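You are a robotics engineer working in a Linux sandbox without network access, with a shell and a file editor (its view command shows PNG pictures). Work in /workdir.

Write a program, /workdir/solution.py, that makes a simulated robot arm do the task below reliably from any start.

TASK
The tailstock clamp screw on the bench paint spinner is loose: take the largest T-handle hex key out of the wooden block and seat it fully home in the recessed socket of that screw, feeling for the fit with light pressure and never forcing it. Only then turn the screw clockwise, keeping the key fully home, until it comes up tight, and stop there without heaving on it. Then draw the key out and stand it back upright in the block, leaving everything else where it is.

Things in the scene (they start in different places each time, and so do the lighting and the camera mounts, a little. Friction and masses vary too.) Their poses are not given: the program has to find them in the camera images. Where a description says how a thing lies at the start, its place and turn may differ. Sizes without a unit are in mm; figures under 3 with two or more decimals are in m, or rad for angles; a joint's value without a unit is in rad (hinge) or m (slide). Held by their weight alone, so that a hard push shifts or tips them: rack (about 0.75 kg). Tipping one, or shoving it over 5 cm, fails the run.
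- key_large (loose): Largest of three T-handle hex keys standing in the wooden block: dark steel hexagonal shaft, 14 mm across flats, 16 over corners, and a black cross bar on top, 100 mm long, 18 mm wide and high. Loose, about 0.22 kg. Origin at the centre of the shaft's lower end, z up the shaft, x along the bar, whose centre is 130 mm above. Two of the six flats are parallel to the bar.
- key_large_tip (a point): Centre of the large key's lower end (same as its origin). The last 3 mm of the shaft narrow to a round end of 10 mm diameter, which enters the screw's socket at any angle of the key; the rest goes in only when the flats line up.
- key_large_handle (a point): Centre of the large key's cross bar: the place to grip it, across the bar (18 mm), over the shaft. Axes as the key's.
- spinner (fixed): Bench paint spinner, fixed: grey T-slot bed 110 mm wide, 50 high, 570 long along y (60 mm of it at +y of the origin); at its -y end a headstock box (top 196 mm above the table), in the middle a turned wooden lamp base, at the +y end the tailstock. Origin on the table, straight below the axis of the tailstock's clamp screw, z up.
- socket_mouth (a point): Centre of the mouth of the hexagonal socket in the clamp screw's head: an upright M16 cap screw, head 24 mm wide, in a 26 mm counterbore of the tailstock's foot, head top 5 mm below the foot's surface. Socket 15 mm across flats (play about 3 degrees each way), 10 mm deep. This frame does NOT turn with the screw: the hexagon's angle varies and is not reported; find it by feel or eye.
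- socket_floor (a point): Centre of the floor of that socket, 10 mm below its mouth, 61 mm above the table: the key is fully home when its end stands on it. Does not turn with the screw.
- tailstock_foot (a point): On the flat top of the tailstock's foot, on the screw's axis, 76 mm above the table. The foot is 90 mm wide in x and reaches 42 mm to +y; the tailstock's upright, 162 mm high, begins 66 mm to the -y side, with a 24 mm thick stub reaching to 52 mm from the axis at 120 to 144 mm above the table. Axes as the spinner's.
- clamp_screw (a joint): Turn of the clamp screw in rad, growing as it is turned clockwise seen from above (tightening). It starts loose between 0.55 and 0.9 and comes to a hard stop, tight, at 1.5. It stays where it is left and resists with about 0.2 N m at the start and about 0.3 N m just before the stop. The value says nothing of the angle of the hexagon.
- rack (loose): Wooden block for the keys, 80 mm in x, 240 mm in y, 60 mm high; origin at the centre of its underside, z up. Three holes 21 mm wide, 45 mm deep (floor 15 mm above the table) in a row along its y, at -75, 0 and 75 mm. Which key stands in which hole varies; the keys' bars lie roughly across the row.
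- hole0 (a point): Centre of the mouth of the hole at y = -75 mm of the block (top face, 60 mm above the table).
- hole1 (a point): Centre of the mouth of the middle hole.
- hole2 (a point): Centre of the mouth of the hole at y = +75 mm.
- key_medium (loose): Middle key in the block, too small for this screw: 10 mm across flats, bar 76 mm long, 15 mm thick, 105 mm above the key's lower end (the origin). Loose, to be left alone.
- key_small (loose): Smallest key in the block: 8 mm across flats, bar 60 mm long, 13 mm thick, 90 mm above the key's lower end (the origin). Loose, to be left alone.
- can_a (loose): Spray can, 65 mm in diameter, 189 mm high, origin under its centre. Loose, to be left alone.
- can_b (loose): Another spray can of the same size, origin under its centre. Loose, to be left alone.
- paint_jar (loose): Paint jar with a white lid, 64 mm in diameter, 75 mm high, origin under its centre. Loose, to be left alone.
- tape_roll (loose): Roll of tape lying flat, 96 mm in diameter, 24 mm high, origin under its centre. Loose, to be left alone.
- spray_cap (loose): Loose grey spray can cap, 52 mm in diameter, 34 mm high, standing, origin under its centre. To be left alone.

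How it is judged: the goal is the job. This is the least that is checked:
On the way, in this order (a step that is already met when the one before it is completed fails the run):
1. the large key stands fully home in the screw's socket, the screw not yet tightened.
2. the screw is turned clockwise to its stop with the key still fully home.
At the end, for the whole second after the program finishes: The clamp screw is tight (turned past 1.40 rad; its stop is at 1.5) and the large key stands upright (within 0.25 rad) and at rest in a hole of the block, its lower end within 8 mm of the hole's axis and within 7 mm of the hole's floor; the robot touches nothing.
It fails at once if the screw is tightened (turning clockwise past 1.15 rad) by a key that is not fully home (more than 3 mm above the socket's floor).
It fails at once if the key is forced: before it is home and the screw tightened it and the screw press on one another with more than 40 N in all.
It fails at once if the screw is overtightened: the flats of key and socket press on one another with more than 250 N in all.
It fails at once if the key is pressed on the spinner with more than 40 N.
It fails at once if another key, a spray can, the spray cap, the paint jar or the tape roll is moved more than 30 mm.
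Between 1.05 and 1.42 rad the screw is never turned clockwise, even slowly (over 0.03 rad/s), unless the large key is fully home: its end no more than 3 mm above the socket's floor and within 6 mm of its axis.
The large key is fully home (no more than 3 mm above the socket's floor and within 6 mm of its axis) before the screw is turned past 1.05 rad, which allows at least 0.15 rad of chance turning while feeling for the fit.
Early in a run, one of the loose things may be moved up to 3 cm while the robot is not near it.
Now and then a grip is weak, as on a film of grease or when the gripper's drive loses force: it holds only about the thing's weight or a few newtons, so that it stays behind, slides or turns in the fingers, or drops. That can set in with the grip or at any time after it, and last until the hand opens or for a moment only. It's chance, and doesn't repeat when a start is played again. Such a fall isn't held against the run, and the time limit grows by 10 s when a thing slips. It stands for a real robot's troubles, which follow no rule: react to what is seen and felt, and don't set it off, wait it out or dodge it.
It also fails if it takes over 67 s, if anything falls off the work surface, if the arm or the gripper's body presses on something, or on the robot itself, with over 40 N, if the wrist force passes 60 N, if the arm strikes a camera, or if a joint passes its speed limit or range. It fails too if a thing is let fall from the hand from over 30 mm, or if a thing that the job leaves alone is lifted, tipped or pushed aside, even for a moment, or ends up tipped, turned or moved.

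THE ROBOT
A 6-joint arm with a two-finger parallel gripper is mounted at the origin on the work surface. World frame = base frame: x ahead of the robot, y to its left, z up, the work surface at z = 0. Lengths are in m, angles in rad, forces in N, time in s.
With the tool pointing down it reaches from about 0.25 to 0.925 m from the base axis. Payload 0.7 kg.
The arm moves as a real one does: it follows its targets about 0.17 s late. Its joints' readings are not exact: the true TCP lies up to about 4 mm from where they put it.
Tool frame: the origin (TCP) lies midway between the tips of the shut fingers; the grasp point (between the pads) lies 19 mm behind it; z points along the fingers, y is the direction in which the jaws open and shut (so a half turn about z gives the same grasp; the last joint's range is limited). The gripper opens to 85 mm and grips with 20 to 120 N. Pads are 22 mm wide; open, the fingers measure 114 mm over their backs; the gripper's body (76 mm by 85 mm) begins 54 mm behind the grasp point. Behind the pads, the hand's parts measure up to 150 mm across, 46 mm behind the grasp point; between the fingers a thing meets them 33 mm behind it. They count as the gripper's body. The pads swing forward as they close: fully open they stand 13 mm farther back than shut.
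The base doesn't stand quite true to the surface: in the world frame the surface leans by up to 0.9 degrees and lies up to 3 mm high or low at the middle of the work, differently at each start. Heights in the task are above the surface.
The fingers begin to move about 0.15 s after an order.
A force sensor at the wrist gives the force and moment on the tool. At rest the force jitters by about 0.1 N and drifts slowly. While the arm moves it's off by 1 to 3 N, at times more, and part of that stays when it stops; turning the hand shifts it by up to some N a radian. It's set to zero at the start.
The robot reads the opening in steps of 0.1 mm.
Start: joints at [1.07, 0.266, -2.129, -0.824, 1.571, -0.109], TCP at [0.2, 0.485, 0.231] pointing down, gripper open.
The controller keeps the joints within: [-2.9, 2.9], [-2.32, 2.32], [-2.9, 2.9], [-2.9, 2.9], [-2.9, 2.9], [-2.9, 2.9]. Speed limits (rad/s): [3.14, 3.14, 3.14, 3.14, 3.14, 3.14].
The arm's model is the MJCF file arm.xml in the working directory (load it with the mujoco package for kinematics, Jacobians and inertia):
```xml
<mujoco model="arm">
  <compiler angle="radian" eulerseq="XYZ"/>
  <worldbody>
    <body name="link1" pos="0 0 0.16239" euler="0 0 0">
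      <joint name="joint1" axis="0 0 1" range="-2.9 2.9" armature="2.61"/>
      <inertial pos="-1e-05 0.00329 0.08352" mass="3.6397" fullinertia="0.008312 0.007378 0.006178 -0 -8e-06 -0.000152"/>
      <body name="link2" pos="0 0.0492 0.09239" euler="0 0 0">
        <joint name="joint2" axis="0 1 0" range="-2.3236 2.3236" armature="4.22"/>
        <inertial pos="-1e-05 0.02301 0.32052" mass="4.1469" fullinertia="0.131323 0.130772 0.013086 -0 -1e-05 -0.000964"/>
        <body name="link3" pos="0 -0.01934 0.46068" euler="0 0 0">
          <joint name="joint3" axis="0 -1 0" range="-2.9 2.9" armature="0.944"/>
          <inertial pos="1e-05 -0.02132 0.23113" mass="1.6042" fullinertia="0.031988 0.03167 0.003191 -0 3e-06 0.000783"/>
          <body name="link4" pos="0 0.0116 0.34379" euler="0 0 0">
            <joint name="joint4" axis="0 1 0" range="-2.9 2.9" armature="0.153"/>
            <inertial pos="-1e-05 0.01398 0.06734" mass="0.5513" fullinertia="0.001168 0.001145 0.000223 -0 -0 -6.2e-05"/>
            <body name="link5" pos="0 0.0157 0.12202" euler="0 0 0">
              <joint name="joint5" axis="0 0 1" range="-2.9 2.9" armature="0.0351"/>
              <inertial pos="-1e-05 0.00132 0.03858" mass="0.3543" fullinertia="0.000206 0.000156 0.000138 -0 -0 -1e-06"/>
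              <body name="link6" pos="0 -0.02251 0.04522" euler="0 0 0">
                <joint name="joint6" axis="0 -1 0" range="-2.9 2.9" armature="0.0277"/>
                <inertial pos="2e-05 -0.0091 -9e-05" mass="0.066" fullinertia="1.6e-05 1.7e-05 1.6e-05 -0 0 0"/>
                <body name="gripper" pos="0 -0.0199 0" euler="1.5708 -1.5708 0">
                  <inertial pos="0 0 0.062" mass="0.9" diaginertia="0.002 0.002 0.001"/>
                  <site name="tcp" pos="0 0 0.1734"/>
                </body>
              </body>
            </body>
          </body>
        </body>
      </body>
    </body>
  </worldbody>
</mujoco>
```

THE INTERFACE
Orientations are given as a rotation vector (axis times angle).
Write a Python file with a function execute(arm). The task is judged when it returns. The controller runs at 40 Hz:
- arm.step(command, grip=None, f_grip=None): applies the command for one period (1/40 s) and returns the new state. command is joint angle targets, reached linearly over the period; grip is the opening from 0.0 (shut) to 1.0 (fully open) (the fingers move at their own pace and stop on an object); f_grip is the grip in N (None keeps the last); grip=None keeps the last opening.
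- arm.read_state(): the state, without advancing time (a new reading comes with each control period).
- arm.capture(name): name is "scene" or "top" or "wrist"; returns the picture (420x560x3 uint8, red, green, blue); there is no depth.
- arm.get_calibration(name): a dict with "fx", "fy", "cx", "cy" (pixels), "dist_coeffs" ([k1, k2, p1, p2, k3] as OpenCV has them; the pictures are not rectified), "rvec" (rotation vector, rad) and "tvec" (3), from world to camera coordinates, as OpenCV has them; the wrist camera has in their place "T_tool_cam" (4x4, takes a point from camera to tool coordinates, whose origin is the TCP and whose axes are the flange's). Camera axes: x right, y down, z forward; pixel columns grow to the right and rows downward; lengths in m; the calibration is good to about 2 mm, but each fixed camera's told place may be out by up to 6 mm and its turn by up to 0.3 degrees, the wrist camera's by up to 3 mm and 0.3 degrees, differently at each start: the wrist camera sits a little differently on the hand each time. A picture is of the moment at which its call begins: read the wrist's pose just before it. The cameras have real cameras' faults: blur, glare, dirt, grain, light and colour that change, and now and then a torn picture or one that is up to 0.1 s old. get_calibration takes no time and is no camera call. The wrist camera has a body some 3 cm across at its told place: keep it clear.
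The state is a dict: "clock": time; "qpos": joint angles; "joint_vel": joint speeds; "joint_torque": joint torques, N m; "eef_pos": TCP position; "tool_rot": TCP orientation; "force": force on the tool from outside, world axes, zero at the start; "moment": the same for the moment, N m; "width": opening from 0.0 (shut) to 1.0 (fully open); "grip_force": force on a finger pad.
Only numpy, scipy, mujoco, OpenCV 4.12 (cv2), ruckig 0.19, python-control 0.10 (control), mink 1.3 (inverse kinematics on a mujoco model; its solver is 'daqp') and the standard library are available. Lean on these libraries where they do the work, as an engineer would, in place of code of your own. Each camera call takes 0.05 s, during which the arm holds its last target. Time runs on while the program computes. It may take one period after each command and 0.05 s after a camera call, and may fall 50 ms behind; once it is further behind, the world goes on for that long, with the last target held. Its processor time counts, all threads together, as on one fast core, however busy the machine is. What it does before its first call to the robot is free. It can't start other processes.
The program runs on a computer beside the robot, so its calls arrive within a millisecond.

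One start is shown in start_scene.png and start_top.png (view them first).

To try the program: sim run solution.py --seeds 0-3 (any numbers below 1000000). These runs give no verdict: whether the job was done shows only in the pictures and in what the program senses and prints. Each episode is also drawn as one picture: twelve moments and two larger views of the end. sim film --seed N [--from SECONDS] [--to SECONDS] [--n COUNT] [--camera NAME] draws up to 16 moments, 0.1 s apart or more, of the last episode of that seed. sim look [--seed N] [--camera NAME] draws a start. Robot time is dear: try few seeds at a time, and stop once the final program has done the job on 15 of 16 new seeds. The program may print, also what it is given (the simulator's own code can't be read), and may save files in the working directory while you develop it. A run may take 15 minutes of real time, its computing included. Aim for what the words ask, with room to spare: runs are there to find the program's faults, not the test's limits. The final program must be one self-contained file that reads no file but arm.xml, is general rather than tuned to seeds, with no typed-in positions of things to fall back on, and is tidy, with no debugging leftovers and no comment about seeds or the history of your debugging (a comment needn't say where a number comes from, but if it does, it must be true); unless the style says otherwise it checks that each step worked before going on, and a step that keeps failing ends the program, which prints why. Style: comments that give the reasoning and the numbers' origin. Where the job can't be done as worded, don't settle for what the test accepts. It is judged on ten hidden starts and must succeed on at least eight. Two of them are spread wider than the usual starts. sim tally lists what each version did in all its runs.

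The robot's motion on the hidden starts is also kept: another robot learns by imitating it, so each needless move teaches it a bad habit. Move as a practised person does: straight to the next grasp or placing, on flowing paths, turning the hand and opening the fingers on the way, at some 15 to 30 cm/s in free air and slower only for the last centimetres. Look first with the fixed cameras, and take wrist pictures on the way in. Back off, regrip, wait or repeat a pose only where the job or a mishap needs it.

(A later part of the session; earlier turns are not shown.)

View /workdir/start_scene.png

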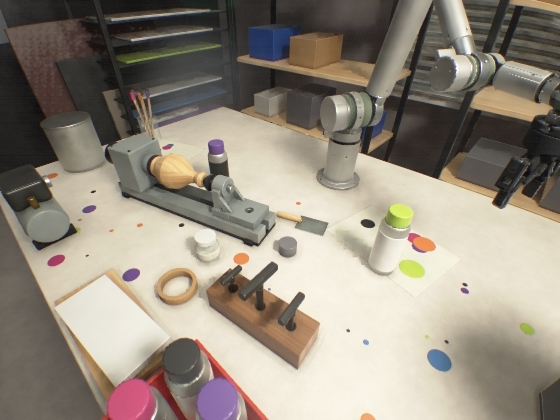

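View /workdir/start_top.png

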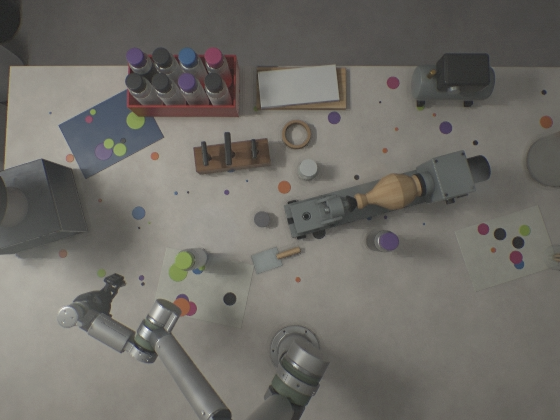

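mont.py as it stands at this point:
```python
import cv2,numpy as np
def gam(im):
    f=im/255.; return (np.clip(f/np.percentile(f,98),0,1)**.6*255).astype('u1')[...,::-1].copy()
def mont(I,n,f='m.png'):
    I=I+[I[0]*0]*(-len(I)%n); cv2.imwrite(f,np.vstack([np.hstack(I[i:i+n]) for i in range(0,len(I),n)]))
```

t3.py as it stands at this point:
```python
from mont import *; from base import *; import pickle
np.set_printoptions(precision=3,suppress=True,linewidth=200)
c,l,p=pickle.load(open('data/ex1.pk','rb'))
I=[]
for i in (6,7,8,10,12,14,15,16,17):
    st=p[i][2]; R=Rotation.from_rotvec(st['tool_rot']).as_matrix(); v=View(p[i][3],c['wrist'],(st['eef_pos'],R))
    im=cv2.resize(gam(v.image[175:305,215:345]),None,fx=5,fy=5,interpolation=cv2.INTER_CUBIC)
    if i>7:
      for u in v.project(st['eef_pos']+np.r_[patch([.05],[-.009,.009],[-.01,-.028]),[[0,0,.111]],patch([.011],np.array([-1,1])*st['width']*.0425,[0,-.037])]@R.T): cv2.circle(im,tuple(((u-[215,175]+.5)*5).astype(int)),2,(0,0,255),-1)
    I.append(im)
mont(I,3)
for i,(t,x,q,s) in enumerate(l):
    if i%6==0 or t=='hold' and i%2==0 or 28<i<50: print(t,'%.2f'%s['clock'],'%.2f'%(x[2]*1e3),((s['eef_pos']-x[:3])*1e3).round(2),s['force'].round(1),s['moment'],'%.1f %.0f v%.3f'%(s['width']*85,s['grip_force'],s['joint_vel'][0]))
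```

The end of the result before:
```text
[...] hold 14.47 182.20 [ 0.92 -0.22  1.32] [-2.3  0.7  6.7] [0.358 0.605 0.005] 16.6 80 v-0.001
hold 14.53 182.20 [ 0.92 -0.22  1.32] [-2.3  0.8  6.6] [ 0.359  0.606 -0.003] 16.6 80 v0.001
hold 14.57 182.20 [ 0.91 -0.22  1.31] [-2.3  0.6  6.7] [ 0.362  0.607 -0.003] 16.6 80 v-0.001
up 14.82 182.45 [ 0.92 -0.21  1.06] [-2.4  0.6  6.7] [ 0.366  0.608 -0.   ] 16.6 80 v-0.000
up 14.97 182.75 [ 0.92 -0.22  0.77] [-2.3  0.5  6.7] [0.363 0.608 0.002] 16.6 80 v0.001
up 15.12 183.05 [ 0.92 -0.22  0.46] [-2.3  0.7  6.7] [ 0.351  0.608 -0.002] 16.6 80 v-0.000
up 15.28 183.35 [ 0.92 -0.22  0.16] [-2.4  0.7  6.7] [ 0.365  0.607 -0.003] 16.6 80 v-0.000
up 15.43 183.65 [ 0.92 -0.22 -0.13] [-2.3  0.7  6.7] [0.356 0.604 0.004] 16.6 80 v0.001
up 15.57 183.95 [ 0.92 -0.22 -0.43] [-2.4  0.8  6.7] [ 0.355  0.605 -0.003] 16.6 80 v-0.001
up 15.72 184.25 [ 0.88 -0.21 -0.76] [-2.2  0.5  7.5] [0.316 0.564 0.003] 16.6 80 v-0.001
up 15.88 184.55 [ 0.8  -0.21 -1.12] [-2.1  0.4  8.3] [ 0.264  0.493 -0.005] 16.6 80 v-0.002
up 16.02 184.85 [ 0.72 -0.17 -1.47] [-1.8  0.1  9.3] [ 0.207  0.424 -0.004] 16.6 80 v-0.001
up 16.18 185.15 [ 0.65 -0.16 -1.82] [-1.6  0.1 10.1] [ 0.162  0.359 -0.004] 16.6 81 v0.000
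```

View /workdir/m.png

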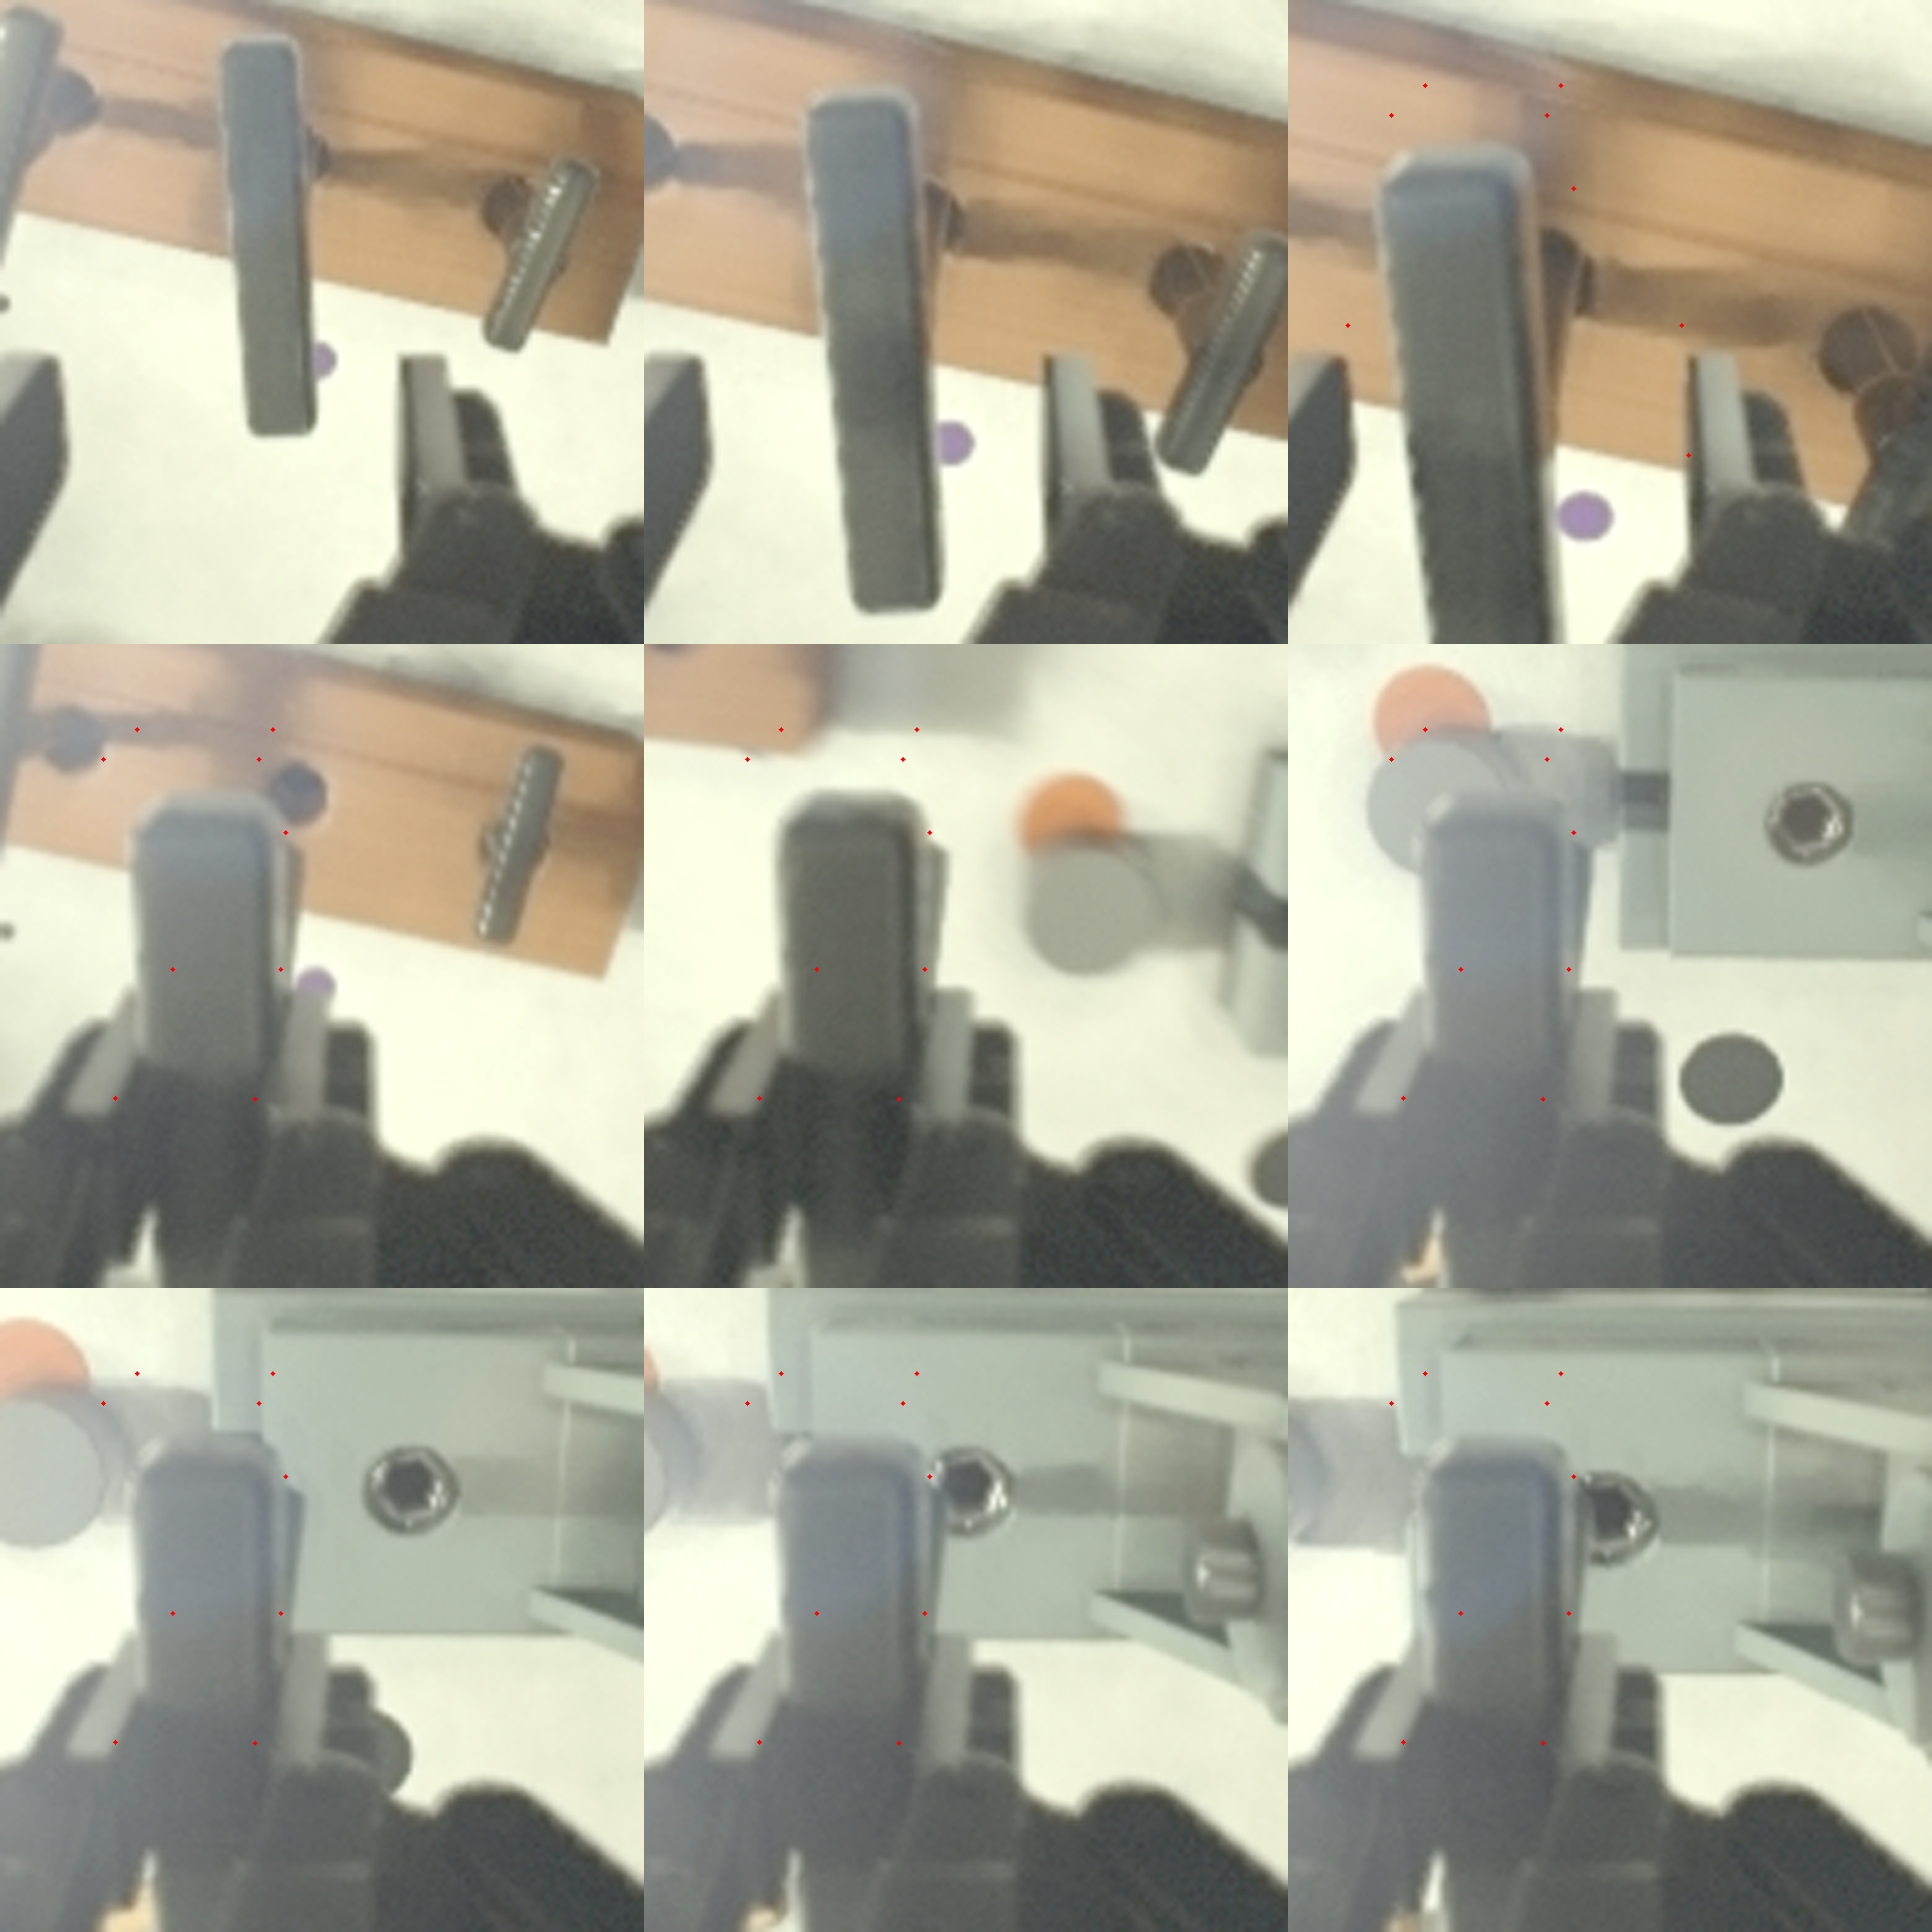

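```bash
cd /workdir; python -c "import matplotlib" ; cat >> mont.py <<'E'
def plot(t,rows,f='m.png',W=1800,H=150,tags=None):
    out=[]
    for name,Y in rows:
        Y=np.array(Y).reshape(len(t),-1); im=np.full((H,W,3),255,'u1'); lo,hi=Y.min(),Y.max()+1e-9
        X=(t-t[0])/(t[-1]-t[0])*(W-1); y=lambda v:(H-5-(v-lo)/(hi-lo)*(H-10))
        for s in range(int(t[0])+1,int(t[-1])+1):
            x=int(np.interp(s,t,X)); cv2.line(im,(x,0),(x,H),(225,)*3); cv2.putText(im,str(s),(x,H-4),0,.4,(90,)*3)
        cv2.line(im,(0,int(np.clip(y(0),-5,H+5))),(W,int(np.clip(y(0),-5,H+5))),(190,)*3)
        for k in range(Y.shape[1]): cv2.polylines(im,[np.c_[X,y(Y[:,k])].astype('i4')],0,[(0,0,220),(0,150,0),(220,0,0),(0,0,0),(200,0,200),(0,170,220)][k],1,16)
        cv2.putText(im,f'{name} [{lo:.3g},{hi:.4g}]',(3,14),0,.5,(0,0,0)); im[-1]=0; out.append(im)
    cv2.imwrite(f,np.vstack(out))
E
cat > t4.py <<'E'
from mont import *; import pickle
c,l,p=pickle.load(open('data/ex1.pk','rb'))
t=np.array([x[3]['clock'] for x in l]); qc=np.array([x[2] for x in l]); g=lambda k:np.array([x[3][k] for x in l]); q=g('qpos'); tq=g('joint_torque')
import mujoco; m=mujoco.MjModel.from_xml_path('arm.xml'); d=mujoco.MjData(m); G=[]
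for a in q: d.qpos[:]=a; mujoco.mj_forward(m,d); G.append(d.qfrc_bias.copy())
tq=tq-G; rows=[]; k=t>8.5
for j in range(6):
    rows+=[(f'e{j+1} mrad',np.clip((np.interp(t-.167,t,qc[:,j])-q[:,j])[k]*1e3,-5,5)),(f'tau{j+1}',tq[k,j])]
plot(t[k],rows+[('F',g('force')[k])],H=130)
np.set_printoptions(precision=2,suppress=True,linewidth=200)
for i in np.where(t>10.3)[0][::5]: print('%.2f'%t[i],(qc[i]-qc[-1])[1:4]*1e3,(q[i]-qc[-1])[1:4]*1e3,tq[i,1:4],g('force')[i])
E
python t4.py
```

View /workdir/m.png

```text
10.32 [-47.68  14.    61.68] [-48.33  14.24  62.21] [ 8.33 -3.64 -1.36] [-0.39 -0.41 -2.1 ]
10.50 [-46.75  14.11  60.86] [-48.05  14.07  61.69] [ 8.57 -3.62 -1.4 ] [-0.53 -0.31 -1.93]
10.62 [-42.24  14.8   57.04] [-47.05  14.07  60.72] [ 9.52 -3.36 -1.38] [-0.39  0.14 -2.08]
10.75 [-36.34  16.09  52.43] [-43.5   14.07  57.77] [ 9.39 -2.28 -1.4 ] [-0.16  0.22 -2.04]
10.88 [-32.11  17.25  49.36] [-38.1   14.08  53.84] [ 8.48 -0.25 -1.39] [-0.91 -0.35 -1.56]
11.00 [-31.63  17.4   49.03] [-33.57  14.07  50.78] [ 7.45  2.09 -1.41] [-0.48 -0.68 -2.1 ]
11.12 [-31.63  17.4   49.03] [-31.95  14.05  49.53] [ 7.99  4.12 -1.38] [-0.53 -0.33 -1.8 ]
11.25 [-31.63  17.4   49.03] [-31.76  14.11  49.15] [ 8.4   5.71 -1.39] [-0.9  -0.08 -2.25]
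11.43 [-30.8   16.91  47.7 ] [-31.75  16.15  49.14] [ 8.68  5.03 -1.47] [-0.48 -0.25 -1.79]
11.55 [-28.71  15.69  44.39] [-31.25  16.42  47.67] [ 9.04  4.79 -1.39] [-0.47 -0.3  -1.76]
11.68 [-26.61  14.47  41.08] [-29.26  16.43  45.18] [ 8.56  3.6  -1.4 ] [-0.74 -0.45 -2.06]
11.80 [-24.5   13.27  37.77] [-27.18  16.41  42.07] [ 8.53  1.62 -1.39] [-0.65 -0.23 -1.77]
11.93 [-22.38  12.07  34.46] [-25.09  16.42  38.8 ] [ 8.56 -1.04 -1.41] [-0.42 -0.38 -1.76]
12.05 [-20.26  10.88  31.14] [-23.02  16.43  35.51] [ 8.56 -4.41 -1.41] [-0.37 -0.41 -1.82]
12.18 [-18.14   9.69  27.83] [-20.94  13.92  32.24] [ 8.56 -3.59 -1.41] [-0.38 -0.13 -2.19]
12.30 [-16.     8.51  24.52] [-18.8   11.38  28.92] [ 8.52 -3.64 -1.41] [-0.41 -0.36 -1.83]
12.43 [-13.86   7.34  21.2 ] [-16.69   9.6   25.56] [ 8.58 -3.64 -1.4 ] [-0.44 -0.12 -1.89]
12.55 [-11.71   6.18  17.89] [-14.54   8.09  22.27] [ 8.54 -3.64 -1.4 ] [-0.41 -0.63 -2.03]
12.68 [-9.56  5.02 14.58] [-12.41   6.75  18.95] [ 8.56 -3.66 -1.39] [-0.53 -0.43 -1.79]
12.80 [-7.4   3.87 11.26] [-10.24   5.49  15.64] [ 8.57 -3.67 -1.4 ] [-0.38 -0.12 -1.84]
12.93 [-5.23  2.72  7.95] [-8.07  4.3  12.33] [ 8.57 -3.67 -1.4 ] [-0.67 -0.34 -1.85]
13.05 [-3.06  1.58  4.64] [-5.92  3.12  9.01] [ 8.57 -3.65 -1.41] [-0.38 -0.16 -1.88]
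13.18 [-0.87  0.45  1.33] [-3.75  1.97  5.69] [ 8.57 -3.65 -1.41] [-0.49 -0.46 -1.87]
13.30 [ 1.31 -0.67 -1.99] [-1.56  0.81  2.39] [ 8.57 -3.67 -1.39] [-0.68 -0.1  -1.75]
13.43 [ 3.51 -1.79 -5.3 ] [ 0.61 -0.31 -0.94] [ 8.56 -3.67 -1.4 ] [-0.56 -0.48 -1.83]
13.55 [ 5.71 -2.9  -8.61] [ 2.76 -1.33 -4.47] [ 9.05 -4.01 -1.16] [-0.9  -0.08  0.07]
13.68 [ 6.59 -3.35 -9.94] [ 4.26 -1.76 -8.45] [11.12 -4.9  -0.83] [-1.66  0.39  4.29]
13.80 [ 6.59 -3.35 -9.94] [  5.05  -2.05 -10.51] [12.1  -5.38 -0.63] [-2.23  0.56  6.38]
13.93 [ 6.59 -3.35 -9.94] [  5.24  -2.17 -11.08] [12.39 -5.37 -0.62] [-2.15  0.79  6.63]
14.05 [ 6.59 -3.35 -9.94] [  5.26  -2.22 -11.23] [12.42 -5.41 -0.64] [-2.16  0.71  6.81]
14.18 [ 6.59 -3.35 -9.94] [  5.27  -2.24 -11.27] [12.42 -5.39 -0.62] [-2.38  0.72  6.76]
14.30 [ 6.59 -3.35 -9.94] [  5.27  -2.23 -11.29] [12.43 -5.4  -0.62] [-2.21  0.71  6.79]
14.43 [ 6.59 -3.35 -9.94] [  5.29  -2.24 -11.3 ] [12.44 -5.39 -0.62] [-2.28  0.68  6.69]
14.55 [ 6.59 -3.35 -9.94] [  5.27  -2.23 -11.3 ] [12.42 -5.39 -0.64] [-2.36  0.71  6.64]
14.78 [ 6.26 -3.18 -9.44] [  5.3   -2.23 -11.29] [12.25 -5.36 -0.6 ] [-2.36  0.63  6.82]
14.90 [ 5.71 -2.9  -8.61] [  5.26  -2.22 -11.3 ] [11.21 -5.15 -0.41] [-2.3   0.75  6.78]
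15.03 [ 5.16 -2.63 -7.78] [  5.27  -2.24 -11.3 ] [ 9.94 -4.85 -0.1 ] [-2.36  0.75  6.63]
15.15 [ 4.61 -2.35 -6.96] [  5.27  -2.23 -11.3 ] [ 8.64 -4.54  0.2 ] [-2.39  0.77  6.83]
15.28 [ 4.06 -2.07 -6.13] [  5.28  -2.24 -11.29] [ 7.33 -4.22  0.53] [-2.35  0.7   6.67]
15.40 [ 3.51 -1.79 -5.3 ] [  5.28  -2.23 -11.3 ] [ 6.01 -3.89  0.88] [-2.36  0.75  6.8 ]
15.53 [ 2.96 -1.51 -4.47] [  5.27  -2.24 -11.3 ] [ 4.68 -3.56  1.23] [-2.31  0.71  6.8 ]
15.65 [ 2.41 -1.23 -3.64] [  5.28  -2.24 -11.29] [ 3.37 -3.25  1.56] [-2.31  0.77  6.67]
15.78 [ 1.86 -0.95 -2.82] [  5.27  -2.21 -10.88] [ 2.08 -2.9   1.68] [-2.04  0.52  7.67]
15.90 [ 1.31 -0.67 -1.99] [  5.24  -2.17 -10.52] [ 0.75 -2.56  1.86] [-1.85  0.47  8.42]
16.02 [ 0.77 -0.39 -1.16] [  5.23  -2.16 -10.17] [-0.56 -2.23  2.05] [-1.8   0.13  9.31]
16.15 [ 0.22 -0.11 -0.33] [ 5.19 -2.14 -9.8 ] [-1.88 -1.9   2.24] [-1.6   0.04  9.96]
```

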